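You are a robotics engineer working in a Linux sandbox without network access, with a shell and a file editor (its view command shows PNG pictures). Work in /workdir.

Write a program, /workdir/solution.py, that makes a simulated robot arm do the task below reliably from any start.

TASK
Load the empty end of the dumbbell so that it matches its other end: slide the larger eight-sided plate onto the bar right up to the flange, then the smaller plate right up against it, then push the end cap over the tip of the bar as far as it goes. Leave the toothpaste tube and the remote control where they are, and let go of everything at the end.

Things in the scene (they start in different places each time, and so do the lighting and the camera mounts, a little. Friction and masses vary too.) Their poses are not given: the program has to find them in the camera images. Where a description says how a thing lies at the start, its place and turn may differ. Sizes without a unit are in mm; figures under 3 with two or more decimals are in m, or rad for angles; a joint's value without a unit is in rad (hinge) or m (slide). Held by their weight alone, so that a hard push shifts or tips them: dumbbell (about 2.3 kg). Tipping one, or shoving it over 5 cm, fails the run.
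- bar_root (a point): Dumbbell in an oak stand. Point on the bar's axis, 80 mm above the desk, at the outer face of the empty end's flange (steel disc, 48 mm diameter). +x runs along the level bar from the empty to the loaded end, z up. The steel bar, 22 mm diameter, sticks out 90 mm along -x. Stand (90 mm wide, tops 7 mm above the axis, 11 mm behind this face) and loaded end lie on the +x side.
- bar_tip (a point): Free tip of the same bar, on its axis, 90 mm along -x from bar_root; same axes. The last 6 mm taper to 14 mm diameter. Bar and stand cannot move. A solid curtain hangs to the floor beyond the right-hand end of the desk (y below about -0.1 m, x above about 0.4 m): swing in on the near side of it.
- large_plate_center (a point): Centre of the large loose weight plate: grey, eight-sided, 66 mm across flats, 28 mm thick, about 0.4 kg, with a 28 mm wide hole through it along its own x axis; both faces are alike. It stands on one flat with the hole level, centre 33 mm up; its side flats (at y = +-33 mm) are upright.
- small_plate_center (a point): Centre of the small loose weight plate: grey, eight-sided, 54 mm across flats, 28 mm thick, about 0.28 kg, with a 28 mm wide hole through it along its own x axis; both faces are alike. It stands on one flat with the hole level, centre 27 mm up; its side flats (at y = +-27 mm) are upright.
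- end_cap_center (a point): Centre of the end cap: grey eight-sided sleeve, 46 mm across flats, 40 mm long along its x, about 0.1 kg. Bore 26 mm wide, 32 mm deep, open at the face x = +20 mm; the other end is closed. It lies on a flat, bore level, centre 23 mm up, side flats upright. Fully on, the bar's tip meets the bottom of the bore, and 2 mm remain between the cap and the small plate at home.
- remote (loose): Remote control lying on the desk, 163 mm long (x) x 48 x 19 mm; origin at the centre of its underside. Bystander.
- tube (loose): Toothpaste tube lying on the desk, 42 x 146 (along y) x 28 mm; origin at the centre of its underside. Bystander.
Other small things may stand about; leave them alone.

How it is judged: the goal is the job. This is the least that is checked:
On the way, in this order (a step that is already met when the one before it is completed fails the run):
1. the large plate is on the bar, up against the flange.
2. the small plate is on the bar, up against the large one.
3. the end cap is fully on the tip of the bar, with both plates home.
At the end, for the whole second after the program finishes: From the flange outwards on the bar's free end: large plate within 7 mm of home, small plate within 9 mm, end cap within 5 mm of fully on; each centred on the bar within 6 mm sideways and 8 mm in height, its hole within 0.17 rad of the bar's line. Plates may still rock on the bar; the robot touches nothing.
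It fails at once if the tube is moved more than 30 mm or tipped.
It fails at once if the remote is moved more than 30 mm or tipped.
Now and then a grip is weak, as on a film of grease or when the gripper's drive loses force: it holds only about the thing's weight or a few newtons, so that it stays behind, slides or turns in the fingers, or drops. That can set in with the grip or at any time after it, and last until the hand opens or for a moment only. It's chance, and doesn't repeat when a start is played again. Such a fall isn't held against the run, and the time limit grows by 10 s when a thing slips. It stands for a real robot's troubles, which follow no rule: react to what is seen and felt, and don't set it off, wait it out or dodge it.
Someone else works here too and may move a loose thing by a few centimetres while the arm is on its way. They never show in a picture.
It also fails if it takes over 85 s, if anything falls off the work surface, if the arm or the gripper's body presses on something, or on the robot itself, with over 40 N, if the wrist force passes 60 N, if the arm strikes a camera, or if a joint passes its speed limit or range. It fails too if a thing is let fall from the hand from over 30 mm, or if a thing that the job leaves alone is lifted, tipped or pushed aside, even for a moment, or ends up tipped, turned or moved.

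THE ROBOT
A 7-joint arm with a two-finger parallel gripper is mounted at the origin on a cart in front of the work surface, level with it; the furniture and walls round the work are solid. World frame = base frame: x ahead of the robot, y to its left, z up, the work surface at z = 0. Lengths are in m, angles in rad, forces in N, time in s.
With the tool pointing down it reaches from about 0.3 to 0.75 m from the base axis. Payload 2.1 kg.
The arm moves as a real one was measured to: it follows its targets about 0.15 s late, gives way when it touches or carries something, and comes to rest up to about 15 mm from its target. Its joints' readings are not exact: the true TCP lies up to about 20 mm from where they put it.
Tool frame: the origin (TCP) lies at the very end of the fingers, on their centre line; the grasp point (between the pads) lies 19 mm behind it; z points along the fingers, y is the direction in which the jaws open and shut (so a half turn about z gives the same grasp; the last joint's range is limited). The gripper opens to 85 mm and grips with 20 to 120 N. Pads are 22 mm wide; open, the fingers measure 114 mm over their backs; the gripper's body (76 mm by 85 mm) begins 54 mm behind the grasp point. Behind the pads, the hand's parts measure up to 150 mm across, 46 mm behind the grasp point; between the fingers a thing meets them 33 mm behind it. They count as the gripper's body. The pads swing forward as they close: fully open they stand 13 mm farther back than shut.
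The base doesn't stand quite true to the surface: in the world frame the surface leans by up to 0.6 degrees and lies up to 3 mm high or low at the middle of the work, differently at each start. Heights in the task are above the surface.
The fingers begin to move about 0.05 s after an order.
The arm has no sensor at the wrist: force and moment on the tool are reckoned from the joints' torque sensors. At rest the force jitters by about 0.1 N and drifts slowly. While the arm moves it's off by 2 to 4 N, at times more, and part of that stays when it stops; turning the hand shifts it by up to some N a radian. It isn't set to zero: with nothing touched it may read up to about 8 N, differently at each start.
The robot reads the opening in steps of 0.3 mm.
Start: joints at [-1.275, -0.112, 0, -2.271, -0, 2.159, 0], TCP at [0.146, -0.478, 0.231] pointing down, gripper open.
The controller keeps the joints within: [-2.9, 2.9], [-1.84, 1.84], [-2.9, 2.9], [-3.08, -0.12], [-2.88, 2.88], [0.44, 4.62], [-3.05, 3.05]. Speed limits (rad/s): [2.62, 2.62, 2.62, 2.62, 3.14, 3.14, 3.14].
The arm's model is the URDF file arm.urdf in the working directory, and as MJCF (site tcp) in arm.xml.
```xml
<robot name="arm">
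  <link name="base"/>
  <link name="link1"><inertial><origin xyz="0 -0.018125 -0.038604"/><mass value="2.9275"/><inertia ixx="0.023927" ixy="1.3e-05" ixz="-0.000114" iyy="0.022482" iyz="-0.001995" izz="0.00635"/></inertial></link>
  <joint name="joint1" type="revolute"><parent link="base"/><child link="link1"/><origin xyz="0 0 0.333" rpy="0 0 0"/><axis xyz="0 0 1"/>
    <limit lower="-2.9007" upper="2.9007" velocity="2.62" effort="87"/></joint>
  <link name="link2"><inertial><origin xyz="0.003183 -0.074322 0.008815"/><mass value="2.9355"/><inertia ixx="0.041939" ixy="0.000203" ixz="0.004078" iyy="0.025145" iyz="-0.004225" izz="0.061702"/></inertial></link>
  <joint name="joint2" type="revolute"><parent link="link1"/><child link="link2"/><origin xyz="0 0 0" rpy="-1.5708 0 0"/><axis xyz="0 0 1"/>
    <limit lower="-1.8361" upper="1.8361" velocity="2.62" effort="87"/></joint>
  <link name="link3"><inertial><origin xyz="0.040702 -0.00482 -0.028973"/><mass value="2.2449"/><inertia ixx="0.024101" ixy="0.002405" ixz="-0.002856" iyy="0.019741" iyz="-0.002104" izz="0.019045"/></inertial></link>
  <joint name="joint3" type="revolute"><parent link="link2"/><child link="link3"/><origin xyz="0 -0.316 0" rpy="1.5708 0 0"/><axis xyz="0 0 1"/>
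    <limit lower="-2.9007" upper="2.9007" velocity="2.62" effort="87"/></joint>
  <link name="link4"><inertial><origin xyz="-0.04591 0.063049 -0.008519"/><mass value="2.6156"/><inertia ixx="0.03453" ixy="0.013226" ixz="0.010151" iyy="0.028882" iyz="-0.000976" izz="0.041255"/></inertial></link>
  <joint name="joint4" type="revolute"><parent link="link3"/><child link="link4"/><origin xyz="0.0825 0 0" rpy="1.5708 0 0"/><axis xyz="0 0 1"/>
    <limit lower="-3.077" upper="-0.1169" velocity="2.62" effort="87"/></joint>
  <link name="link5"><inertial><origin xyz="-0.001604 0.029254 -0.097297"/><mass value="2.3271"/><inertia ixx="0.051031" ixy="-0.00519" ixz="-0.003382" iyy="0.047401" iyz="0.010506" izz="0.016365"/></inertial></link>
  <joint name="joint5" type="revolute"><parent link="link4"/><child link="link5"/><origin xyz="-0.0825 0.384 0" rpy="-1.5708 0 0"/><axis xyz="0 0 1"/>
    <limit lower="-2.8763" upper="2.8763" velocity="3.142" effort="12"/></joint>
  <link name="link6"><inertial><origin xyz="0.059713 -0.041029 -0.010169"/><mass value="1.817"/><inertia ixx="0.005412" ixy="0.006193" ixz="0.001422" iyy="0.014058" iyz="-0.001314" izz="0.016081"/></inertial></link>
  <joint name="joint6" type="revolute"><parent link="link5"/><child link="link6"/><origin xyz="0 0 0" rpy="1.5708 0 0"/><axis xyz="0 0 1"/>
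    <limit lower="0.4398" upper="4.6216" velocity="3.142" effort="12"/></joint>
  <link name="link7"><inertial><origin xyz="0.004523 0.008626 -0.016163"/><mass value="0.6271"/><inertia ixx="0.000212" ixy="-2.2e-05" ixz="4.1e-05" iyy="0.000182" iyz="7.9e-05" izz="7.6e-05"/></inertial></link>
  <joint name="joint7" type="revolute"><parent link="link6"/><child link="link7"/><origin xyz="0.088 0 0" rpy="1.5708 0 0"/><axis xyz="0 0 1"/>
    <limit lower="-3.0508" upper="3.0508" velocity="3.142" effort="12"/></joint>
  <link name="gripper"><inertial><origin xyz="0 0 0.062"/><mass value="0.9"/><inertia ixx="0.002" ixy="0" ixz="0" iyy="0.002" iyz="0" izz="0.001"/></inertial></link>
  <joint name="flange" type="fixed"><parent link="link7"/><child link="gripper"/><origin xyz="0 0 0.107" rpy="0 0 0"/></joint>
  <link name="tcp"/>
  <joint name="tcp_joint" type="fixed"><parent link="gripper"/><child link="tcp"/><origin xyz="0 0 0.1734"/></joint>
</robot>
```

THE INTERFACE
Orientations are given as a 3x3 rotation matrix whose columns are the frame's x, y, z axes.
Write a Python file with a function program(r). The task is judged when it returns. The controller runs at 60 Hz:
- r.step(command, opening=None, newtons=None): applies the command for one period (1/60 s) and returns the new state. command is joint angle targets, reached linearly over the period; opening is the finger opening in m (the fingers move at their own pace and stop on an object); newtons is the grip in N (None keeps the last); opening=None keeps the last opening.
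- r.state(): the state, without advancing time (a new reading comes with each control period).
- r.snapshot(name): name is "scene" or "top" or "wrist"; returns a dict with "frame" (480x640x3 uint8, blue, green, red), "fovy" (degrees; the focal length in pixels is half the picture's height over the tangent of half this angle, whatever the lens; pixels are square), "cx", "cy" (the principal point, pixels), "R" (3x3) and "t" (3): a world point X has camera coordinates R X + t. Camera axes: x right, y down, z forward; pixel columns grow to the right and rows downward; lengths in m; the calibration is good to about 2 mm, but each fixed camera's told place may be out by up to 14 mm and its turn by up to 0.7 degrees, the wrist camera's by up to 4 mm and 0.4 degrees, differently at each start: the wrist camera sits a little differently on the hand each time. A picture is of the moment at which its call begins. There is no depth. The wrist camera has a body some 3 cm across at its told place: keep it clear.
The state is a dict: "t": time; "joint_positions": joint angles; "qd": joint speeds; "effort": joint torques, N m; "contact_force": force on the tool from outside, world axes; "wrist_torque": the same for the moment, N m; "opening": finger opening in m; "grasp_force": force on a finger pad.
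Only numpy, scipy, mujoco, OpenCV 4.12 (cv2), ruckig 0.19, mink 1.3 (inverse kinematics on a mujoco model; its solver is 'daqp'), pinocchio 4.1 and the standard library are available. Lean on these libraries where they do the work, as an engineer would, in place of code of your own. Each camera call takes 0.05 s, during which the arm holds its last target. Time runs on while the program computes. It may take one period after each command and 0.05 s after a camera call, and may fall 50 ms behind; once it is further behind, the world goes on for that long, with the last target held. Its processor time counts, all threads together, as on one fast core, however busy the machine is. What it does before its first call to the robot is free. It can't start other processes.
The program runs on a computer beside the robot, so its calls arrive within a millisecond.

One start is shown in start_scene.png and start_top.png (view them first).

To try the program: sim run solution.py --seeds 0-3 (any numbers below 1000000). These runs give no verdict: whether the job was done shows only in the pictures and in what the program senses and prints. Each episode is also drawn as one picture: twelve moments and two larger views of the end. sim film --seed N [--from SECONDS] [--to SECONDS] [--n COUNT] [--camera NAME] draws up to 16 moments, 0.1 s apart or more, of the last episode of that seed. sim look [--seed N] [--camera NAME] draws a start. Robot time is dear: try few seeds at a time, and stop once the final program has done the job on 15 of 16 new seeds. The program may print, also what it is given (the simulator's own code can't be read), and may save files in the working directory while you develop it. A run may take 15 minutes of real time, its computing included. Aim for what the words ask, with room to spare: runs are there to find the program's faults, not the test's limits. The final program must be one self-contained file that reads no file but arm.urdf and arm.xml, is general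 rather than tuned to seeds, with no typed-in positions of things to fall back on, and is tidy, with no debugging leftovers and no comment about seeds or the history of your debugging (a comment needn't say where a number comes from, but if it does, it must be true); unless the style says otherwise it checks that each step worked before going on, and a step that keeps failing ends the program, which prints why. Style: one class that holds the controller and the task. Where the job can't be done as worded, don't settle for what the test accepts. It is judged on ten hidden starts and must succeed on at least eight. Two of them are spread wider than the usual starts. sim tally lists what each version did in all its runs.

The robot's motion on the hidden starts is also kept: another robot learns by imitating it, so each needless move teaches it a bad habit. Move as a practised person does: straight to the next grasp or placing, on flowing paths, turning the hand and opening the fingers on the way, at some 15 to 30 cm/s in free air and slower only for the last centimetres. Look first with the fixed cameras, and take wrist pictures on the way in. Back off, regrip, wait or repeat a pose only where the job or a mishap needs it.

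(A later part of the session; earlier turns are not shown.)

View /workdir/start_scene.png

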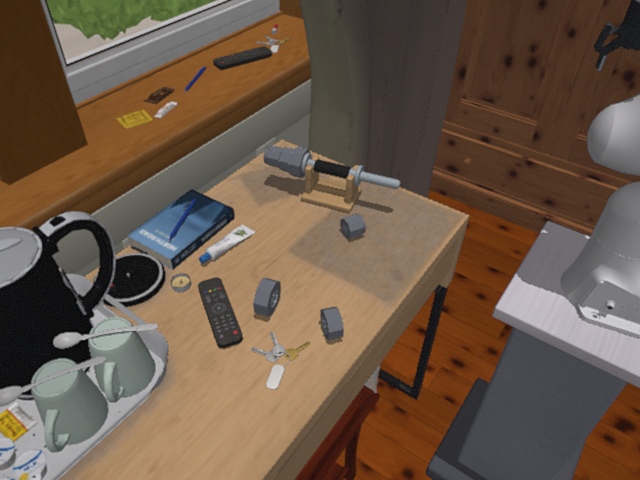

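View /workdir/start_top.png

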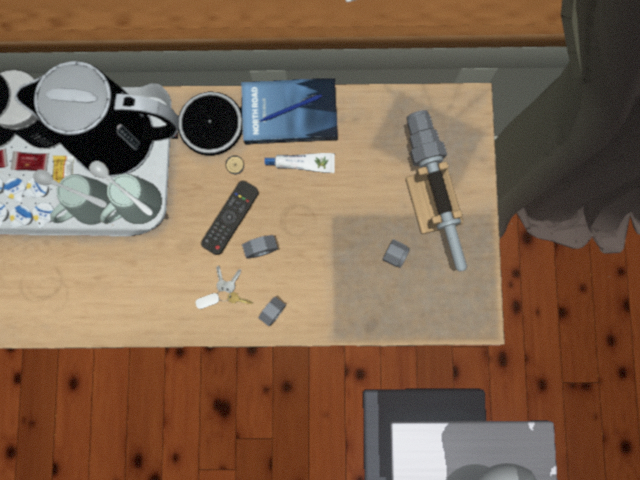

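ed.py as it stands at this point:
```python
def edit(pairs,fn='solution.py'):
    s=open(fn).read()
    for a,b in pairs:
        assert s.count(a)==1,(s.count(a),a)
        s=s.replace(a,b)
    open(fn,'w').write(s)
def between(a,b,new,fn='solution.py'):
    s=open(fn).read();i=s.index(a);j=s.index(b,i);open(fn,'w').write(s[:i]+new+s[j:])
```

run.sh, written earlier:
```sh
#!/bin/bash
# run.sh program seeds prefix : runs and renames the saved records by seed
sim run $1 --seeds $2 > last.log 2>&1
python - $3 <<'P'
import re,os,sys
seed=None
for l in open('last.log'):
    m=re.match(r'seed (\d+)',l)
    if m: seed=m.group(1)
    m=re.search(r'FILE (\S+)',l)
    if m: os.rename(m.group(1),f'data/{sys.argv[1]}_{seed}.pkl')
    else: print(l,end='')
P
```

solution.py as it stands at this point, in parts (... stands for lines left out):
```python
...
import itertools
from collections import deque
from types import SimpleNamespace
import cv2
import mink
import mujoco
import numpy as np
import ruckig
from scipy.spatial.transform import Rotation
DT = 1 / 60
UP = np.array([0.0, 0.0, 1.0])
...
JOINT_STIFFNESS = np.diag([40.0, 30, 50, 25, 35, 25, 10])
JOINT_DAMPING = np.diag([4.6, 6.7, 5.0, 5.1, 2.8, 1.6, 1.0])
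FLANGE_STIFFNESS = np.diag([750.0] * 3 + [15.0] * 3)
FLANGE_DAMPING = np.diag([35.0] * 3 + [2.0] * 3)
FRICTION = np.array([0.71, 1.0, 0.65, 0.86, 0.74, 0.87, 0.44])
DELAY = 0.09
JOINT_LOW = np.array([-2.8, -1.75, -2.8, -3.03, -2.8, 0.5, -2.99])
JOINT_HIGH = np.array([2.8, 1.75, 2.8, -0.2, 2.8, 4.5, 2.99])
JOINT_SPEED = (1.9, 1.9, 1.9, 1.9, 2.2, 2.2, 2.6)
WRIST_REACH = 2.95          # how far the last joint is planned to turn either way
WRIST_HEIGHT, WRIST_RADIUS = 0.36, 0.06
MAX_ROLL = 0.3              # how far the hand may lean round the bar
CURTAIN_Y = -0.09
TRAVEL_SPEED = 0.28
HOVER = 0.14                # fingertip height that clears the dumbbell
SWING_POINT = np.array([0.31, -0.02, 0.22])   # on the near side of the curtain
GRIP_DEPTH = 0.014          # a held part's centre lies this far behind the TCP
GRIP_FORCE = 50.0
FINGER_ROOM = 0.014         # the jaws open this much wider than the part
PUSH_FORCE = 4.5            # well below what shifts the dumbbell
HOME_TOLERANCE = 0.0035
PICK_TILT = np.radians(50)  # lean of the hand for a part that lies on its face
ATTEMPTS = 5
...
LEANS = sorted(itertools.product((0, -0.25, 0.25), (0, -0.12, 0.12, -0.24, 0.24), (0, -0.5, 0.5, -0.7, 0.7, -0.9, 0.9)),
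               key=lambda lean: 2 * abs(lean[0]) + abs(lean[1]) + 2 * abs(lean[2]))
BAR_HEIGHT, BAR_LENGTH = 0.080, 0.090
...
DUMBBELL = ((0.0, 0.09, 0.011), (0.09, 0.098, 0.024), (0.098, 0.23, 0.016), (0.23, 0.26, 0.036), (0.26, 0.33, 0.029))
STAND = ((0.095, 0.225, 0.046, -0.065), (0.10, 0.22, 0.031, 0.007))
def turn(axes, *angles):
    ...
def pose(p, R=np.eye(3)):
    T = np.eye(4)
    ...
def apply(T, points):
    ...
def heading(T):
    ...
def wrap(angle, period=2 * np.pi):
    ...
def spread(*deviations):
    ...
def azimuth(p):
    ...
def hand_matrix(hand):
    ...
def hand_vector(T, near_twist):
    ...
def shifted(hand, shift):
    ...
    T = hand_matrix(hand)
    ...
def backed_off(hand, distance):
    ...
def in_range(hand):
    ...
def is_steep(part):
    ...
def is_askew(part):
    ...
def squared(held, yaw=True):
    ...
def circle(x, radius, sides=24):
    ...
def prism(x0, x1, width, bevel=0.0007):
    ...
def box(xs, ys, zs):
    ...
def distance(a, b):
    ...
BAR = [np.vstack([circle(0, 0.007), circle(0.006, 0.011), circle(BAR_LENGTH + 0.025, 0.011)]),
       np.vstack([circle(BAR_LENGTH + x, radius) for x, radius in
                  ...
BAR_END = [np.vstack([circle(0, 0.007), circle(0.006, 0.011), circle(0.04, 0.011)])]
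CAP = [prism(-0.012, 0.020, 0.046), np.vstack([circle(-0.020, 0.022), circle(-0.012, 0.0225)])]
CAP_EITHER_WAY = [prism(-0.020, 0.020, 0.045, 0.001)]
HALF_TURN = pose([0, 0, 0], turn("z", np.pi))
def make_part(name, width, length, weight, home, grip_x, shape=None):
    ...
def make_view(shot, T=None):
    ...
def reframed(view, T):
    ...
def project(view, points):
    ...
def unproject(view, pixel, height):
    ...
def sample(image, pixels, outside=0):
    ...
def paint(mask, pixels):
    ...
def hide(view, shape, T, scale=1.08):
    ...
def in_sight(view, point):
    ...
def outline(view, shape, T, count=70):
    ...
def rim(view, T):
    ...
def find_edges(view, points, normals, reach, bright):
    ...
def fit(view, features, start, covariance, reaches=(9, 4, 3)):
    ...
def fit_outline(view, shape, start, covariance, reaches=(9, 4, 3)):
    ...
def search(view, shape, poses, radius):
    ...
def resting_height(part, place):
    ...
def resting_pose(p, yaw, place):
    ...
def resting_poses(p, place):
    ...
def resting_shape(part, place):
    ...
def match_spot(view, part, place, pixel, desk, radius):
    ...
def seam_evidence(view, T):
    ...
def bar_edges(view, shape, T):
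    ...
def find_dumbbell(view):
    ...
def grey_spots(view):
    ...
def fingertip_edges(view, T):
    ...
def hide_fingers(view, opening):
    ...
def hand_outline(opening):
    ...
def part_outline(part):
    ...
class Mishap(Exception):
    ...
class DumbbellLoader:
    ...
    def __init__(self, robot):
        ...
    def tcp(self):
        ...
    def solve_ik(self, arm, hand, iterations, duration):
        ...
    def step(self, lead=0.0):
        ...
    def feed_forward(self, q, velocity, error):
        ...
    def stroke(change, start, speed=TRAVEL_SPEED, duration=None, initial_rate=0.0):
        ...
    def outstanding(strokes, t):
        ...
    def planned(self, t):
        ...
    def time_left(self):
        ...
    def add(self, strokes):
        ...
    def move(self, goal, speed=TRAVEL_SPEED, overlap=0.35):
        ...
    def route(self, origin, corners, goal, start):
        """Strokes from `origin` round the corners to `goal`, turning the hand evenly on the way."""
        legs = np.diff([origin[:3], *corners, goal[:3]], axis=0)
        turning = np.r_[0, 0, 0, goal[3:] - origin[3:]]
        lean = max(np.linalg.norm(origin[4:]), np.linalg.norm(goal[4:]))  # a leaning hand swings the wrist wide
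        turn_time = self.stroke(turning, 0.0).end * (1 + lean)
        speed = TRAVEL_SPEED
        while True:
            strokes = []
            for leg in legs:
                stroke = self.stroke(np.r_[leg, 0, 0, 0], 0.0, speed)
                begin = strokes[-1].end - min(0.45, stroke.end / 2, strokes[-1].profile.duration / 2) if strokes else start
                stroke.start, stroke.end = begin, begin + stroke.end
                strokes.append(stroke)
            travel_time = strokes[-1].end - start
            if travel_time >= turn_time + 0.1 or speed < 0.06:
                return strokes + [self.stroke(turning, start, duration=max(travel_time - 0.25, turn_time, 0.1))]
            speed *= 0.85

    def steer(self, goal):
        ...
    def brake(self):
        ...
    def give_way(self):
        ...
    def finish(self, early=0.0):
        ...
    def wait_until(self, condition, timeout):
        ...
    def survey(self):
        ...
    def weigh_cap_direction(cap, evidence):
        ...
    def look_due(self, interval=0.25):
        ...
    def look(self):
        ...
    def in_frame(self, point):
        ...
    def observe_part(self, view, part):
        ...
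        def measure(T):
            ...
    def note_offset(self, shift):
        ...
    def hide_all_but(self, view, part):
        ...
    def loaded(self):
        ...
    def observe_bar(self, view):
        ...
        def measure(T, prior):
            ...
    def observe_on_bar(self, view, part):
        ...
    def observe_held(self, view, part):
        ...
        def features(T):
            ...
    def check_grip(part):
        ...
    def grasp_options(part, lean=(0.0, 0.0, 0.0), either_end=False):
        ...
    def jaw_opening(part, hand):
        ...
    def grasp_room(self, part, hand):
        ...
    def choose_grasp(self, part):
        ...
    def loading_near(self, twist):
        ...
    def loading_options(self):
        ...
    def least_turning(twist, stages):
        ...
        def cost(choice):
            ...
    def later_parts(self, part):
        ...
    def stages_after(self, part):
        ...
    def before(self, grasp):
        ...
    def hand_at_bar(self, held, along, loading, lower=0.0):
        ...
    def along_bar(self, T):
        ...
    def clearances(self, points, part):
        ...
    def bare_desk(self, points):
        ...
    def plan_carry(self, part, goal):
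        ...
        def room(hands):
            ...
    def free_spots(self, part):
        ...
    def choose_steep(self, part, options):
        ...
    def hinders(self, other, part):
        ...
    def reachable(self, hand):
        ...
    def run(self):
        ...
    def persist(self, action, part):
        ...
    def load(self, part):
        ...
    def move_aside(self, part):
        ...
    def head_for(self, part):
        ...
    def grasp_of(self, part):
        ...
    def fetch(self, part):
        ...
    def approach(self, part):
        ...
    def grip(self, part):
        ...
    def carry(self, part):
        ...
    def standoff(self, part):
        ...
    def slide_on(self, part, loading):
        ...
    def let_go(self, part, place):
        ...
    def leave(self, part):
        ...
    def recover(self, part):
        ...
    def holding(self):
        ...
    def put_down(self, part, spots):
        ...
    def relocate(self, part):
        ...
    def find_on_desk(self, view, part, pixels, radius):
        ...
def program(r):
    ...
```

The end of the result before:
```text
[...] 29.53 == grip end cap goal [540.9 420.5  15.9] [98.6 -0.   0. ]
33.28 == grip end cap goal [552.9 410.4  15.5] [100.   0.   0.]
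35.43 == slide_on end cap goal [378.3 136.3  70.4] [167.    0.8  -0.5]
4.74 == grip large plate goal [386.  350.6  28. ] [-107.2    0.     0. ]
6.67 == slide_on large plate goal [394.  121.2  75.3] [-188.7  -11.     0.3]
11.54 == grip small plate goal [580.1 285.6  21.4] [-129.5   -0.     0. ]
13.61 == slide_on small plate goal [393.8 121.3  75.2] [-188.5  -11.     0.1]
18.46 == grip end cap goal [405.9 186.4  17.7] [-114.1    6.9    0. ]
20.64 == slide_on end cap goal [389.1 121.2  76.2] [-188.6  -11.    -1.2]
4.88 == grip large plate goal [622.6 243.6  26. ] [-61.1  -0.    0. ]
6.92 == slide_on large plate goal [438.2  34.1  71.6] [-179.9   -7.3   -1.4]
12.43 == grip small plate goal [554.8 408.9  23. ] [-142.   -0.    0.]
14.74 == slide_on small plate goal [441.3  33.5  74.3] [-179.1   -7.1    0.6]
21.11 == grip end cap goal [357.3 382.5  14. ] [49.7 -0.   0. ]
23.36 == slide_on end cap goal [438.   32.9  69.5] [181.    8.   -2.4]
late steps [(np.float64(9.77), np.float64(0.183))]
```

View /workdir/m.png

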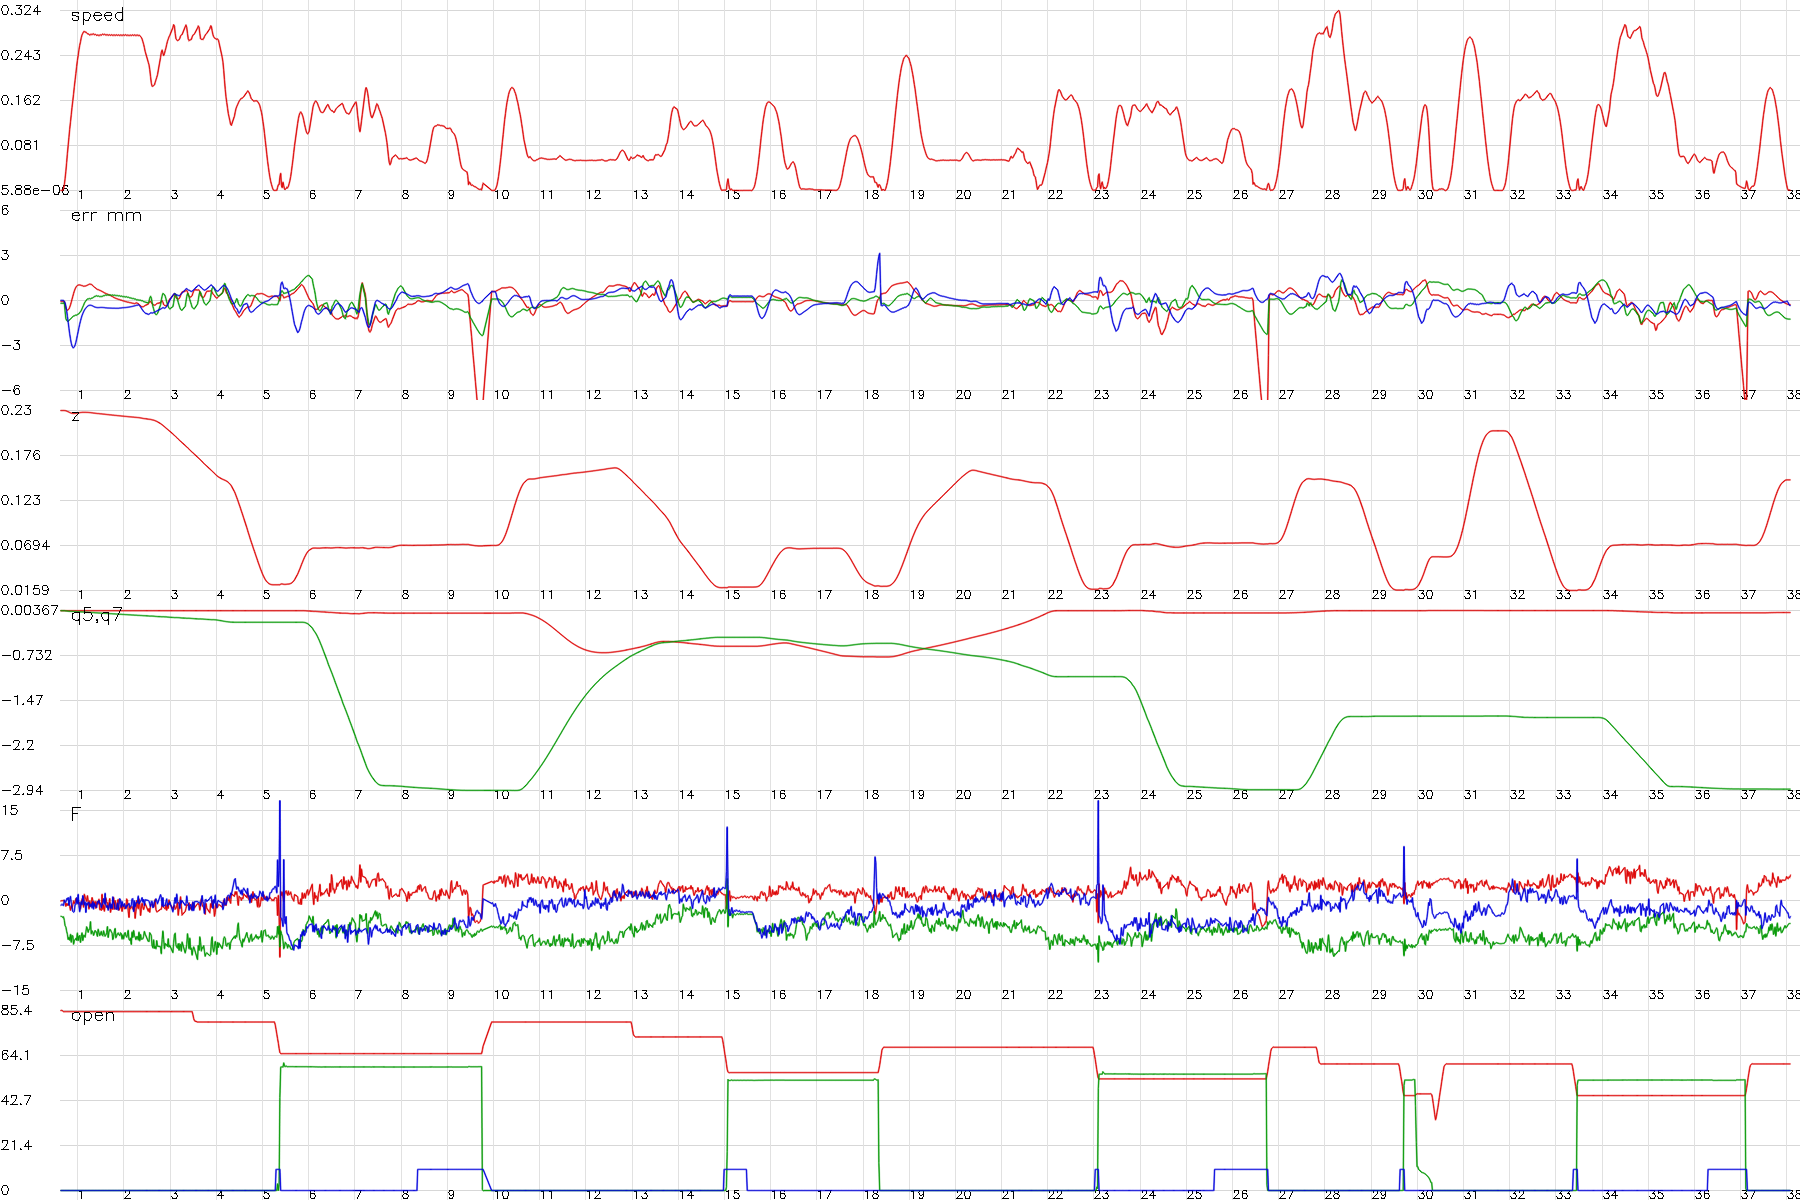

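```bash
cd /workdir && python - <<'E'
from ed import *
edit([("self.stroke(turning, 0.0).end * (1 + lean)","self.stroke(turning * [1, 1, 1, 1 + 1.2 * lean, 1, 1], 0.0).end")])
E
cat > inj2.py <<'E'
_inject=inject
def inject(L):
    _inject(L)
    L.hinders=lambda other,part: other.is_cap
    def aside(part):
        part.T=part.T@HALF_TURN;L.weigh_cap_direction=lambda *a:None
        L.fetch(part)
        L.yielding=False
        L.move(shifted(L.goal,.05*UP));L.move(np.r_[L.goal[:3],0.0,0,0]);L.finish()
        L.put_down(part,L.free_spots(part));del L.weigh_cap_direction
    L.move_aside=aside
E
(cat solution.py devtail.py inj.py inj2.py; echo "PLAN=[(2,'bar',-0.002,0.4)]") > dev.py; ./run.sh dev.py 11 r | grep -v drawn;  python show.py 11 e | grep -v " bar True" | awk '$1<9 || $1>21'; python show.py 11 p;cp pics/$(ls -t pics | head -1) f.png
```

View /workdir/f.png

View /workdir/m.png

```text
seed 11: ran (40.44 s, 0.28 s of it while the program computed)
  peaks (forces smoothed over 0.04 s; joint_speed as a share of its limit): {'wrist_N': 10.16, 'joint_speed': 0.74}
  printed:
    12.7 s: the large plate is sliding in the fingers
    35.1 INJECT (2, 'bar', -0.002, 0.4)
    35.2 s: the grip on the end cap has gone slack
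    DONE 39.0 [' 1.4', ' 0.8', ' 0.9', ' 0.7']
1 run
0.15 == fetch end cap goal [ 145.7 -478.2  229.8] [-0.   0.  -0.2]
2.08 #3 bar False [414.5  76.8  80. ] [ 0.8 -0.  -0. ]  2ms
3.36 #5 part True [568.4 407.5  25.6] [122.1   0.    0. ] sup 0.88/34 10ms ev 0.049
3.62 #6 part False [568.4 407.5  25.6] [122.1   0.    0. ] sup 0.65/46 19ms ev 0.049
3.89 #7 part True [569.2 405.1  14.6] [121.4   0.    0. ] sup 0.74/46 19ms ev 0.049
4.16 #8 part True [565.1 400.5  17.8] [120.   0.   0.] sup 0.86/44 8ms ev 0.049
4.42 #9 part True [562.3 400.6  22.1] [121.1   0.    0. ] sup 0.82/45 5ms ev 0.049
4.69 #10 part True [560.8 401.4  23.5] [120.9   0.    0. ] sup 0.80/44 7ms ev 0.049
5.11 == grip end cap goal [560.8 401.4   9.5] [-94.8   0.    0. ]
7.12 == put_down end cap goal [560.8 401.4  59.5] [0. 0. 0.]
8.43 == let_go end cap goal [539.9 401.   10.4] [-0.1  0.   0. ]
8.51 == fetch large plate goal [539.8 401.  139.3] [-0.1  0.   0. ]
21.84 #38 on_bar True [516.4  72.8  83.1] [ 1.  -0.7 -2.1] sup 0.54/35 12ms SHORT 1.4
21.84 == fetch small plate goal [490.3 223.5 144. ] [155.9   0.   -0. ]
22.11 #39 part False [491.8 223.5  37.9] [ 0.4 -0.  -0. ] sup 0.65/68 10ms
22.38 #40 part True [497.2 226.9  29.7] [-0.2  0.   0. ] sup 0.87/70 11ms
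22.64 #41 part True [498.3 225.9  31. ] [0.2 0.  0. ] sup 1.00/70 2ms
22.91 #42 part True [497.1 226.5  29.9] [0.3 0.  0. ] sup 0.94/70 4ms
23.51 == grip small plate goal [495.6 226.4  15.9] [155.8   0.    0. ]
23.68 == carry small plate goal [495.6 226.4  15.9] [155.8   0.    0. ]
24.04 #43 held True [  2.6   0.3 -12.8] [ 0.4 -2.8  0.2] sup 0.89/102 7ms
24.36 #44 held True [  2.6   0.4 -12.8] [ 0.6 -2.8  0.2] sup 0.89/102 8ms
24.68 #45 held True [  2.6   0.4 -12.8] [ 0.6 -2.8  0.2] sup 0.88/102 8ms
24.89 #46 held True [  2.6   0.4 -12.8] [ 0.6 -2.8  0. ] sup 0.89/102 11ms
25.11 #47 held True [  2.6   0.4 -12.9] [ 0.6 -2.8  0.1] sup 0.90/102 11ms
25.18 == slide_on small plate goal [394.4  74.1  77.1] [170.7   2.6   2. ]
25.32 #48 held True [  2.6   0.4 -12.8] [ 0.6 -2.8  0.2] sup 0.90/102 6ms
25.54 #49 held True [  2.6   0.4 -12.8] [ 0.6 -2.8  0.1] sup 0.89/102 7ms
25.76 #50 held True [  2.6   0.4 -12.8] [ 0.5 -2.8  0.1] sup 0.89/102 7ms
25.98 #51 held True [  2.6   0.4 -12.7] [ 0.6 -3.  -0.3] sup 0.73/102 8ms
27.01 == leave small plate goal [489.   71.9  71.4] [173.1   2.9   2.9]
27.01 == let_go small plate goal [489.   71.9  71.4] [173.1   2.9   2.9]
27.91 #53 on_bar True [489.5  73.6  83.1] [ 1.7 -1.1 -3.8] sup 0.82/33 19ms SHORT 0.8
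27.91 == fetch end cap goal [539.9 401.  138.3] [-0.2 -0.   0. ]
29.14 #54 part True [546.2 408.8  14.1] [30.6  0.   0. ] sup 0.81/37 12ms ev 0.015
30.06 #55 part True [541.4 399.3  22.4] [37.6  0.   0. ] sup 1.00/46 5ms ev 0.459
30.32 #56 part True [541.  398.1  24.5] [37.6  0.   0. ] sup 1.00/47 6ms ev 0.503
30.59 #57 part True [541.5 398.3  25.4] [37.4  0.   0. ] sup 1.00/45 7ms ev 0.412
30.86 #58 part True [542.1 398.1  26.1] [37.3  0.   0. ] sup 1.00/44 6ms ev 0.300
31.12 #59 part True [541.9 398.3  25.5] [36.7  0.   0. ] sup 1.00/44 5ms ev 0.262
31.39 #60 part True [540.1 399.2  24.9] [36.6  0.   0. ] sup 0.98/44 9ms ev 0.230
31.88 == grip end cap goal [540.1 399.2  10.9] [169.  -0.   0.]
32.04 == carry end cap goal [540.1 399.2  10.9] [169.  -0.   0.]
32.41 #61 held True [  1.7   0.1 -14.1] [-10.1   2.2   0.6] sup 0.33/42 42ms
32.73 #62 held True [  1.8   0.2 -14.2] [-9.5  2.5  1.3] sup 0.60/45 9ms
33.04 #63 held True [  2.    0.2 -14.4] [-8.8  1.9  2.3] sup 0.64/45 6ms
33.36 #64 held True [  2.2   0.1 -14.6] [-8.3  0.5  3.2] sup 0.73/44 5ms
33.67 #65 held True [  2.2   0.  -14.8] [-7.8  0.1  3.7] sup 0.74/43 7ms
33.67 #65 bar False [442.3  73.5  84.9] [ 0.8 -0.8  0. ] sup 0.90/10 8ms rel [ -4.2 107.4  -0.9]
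33.89 #66 held True [  2.2   0.  -15. ] [-7.5 -0.1  3.8] sup 0.72/43 9ms
33.92 == slide_on end cap goal [388.3  74.2  76.9] [162.1  -0.1  -0.7]
34.11 #67 held True [  2.2  -0.  -15.1] [-7.3 -0.1  3.9] sup 0.74/43 9ms
34.33 #68 held True [  2.1  -0.  -15.3] [-7.2  0.   3.9] sup 0.72/43 8ms
34.54 #69 held True [  2.1  -0.  -15.3] [-7.1  0.   3.8] sup 0.70/44 11ms
35.12 INJECT
35.24 == recover end cap goal [463.9  74.4  68.1] [163.8  -0.1  -0.9]
35.39 == let_go end cap goal [454.1  74.4  68.7] [163.6  -0.1  -0.9]
36.34 == fetch end cap goal [452.9  74.4 146.7] [163.5  -0.1  -0.9]
36.41 #70 on_bar True [452.7  73.8  82.2] [ 0.5 -0.9 -6.2] sup 0.79/28 28ms SHORT 0.9
36.41 #70 part True [452.7  73.8  82.2] [ 0.5 -0.9 -6.2] sup 0.79/28 28ms ev 0.230
37.41 == grip end cap goal [452.9  74.2  68.2] [169.    1.9  -0.9]
37.58 == slide_on end cap goal [452.9  74.2  68.2] [169.    1.9  -0.9]
37.96 == leave end cap goal [453.4  74.1  68.6] [170.2   2.   -0.1]
37.96 == let_go end cap goal [453.4  74.1  68.6] [170.2   2.   -0.1]
38.86 #71 on_bar True [452.9  74.1  82.5] [-0.2 -1.4 -1.9] sup 0.77/30 13ms SHORT 0.7
late steps []
```

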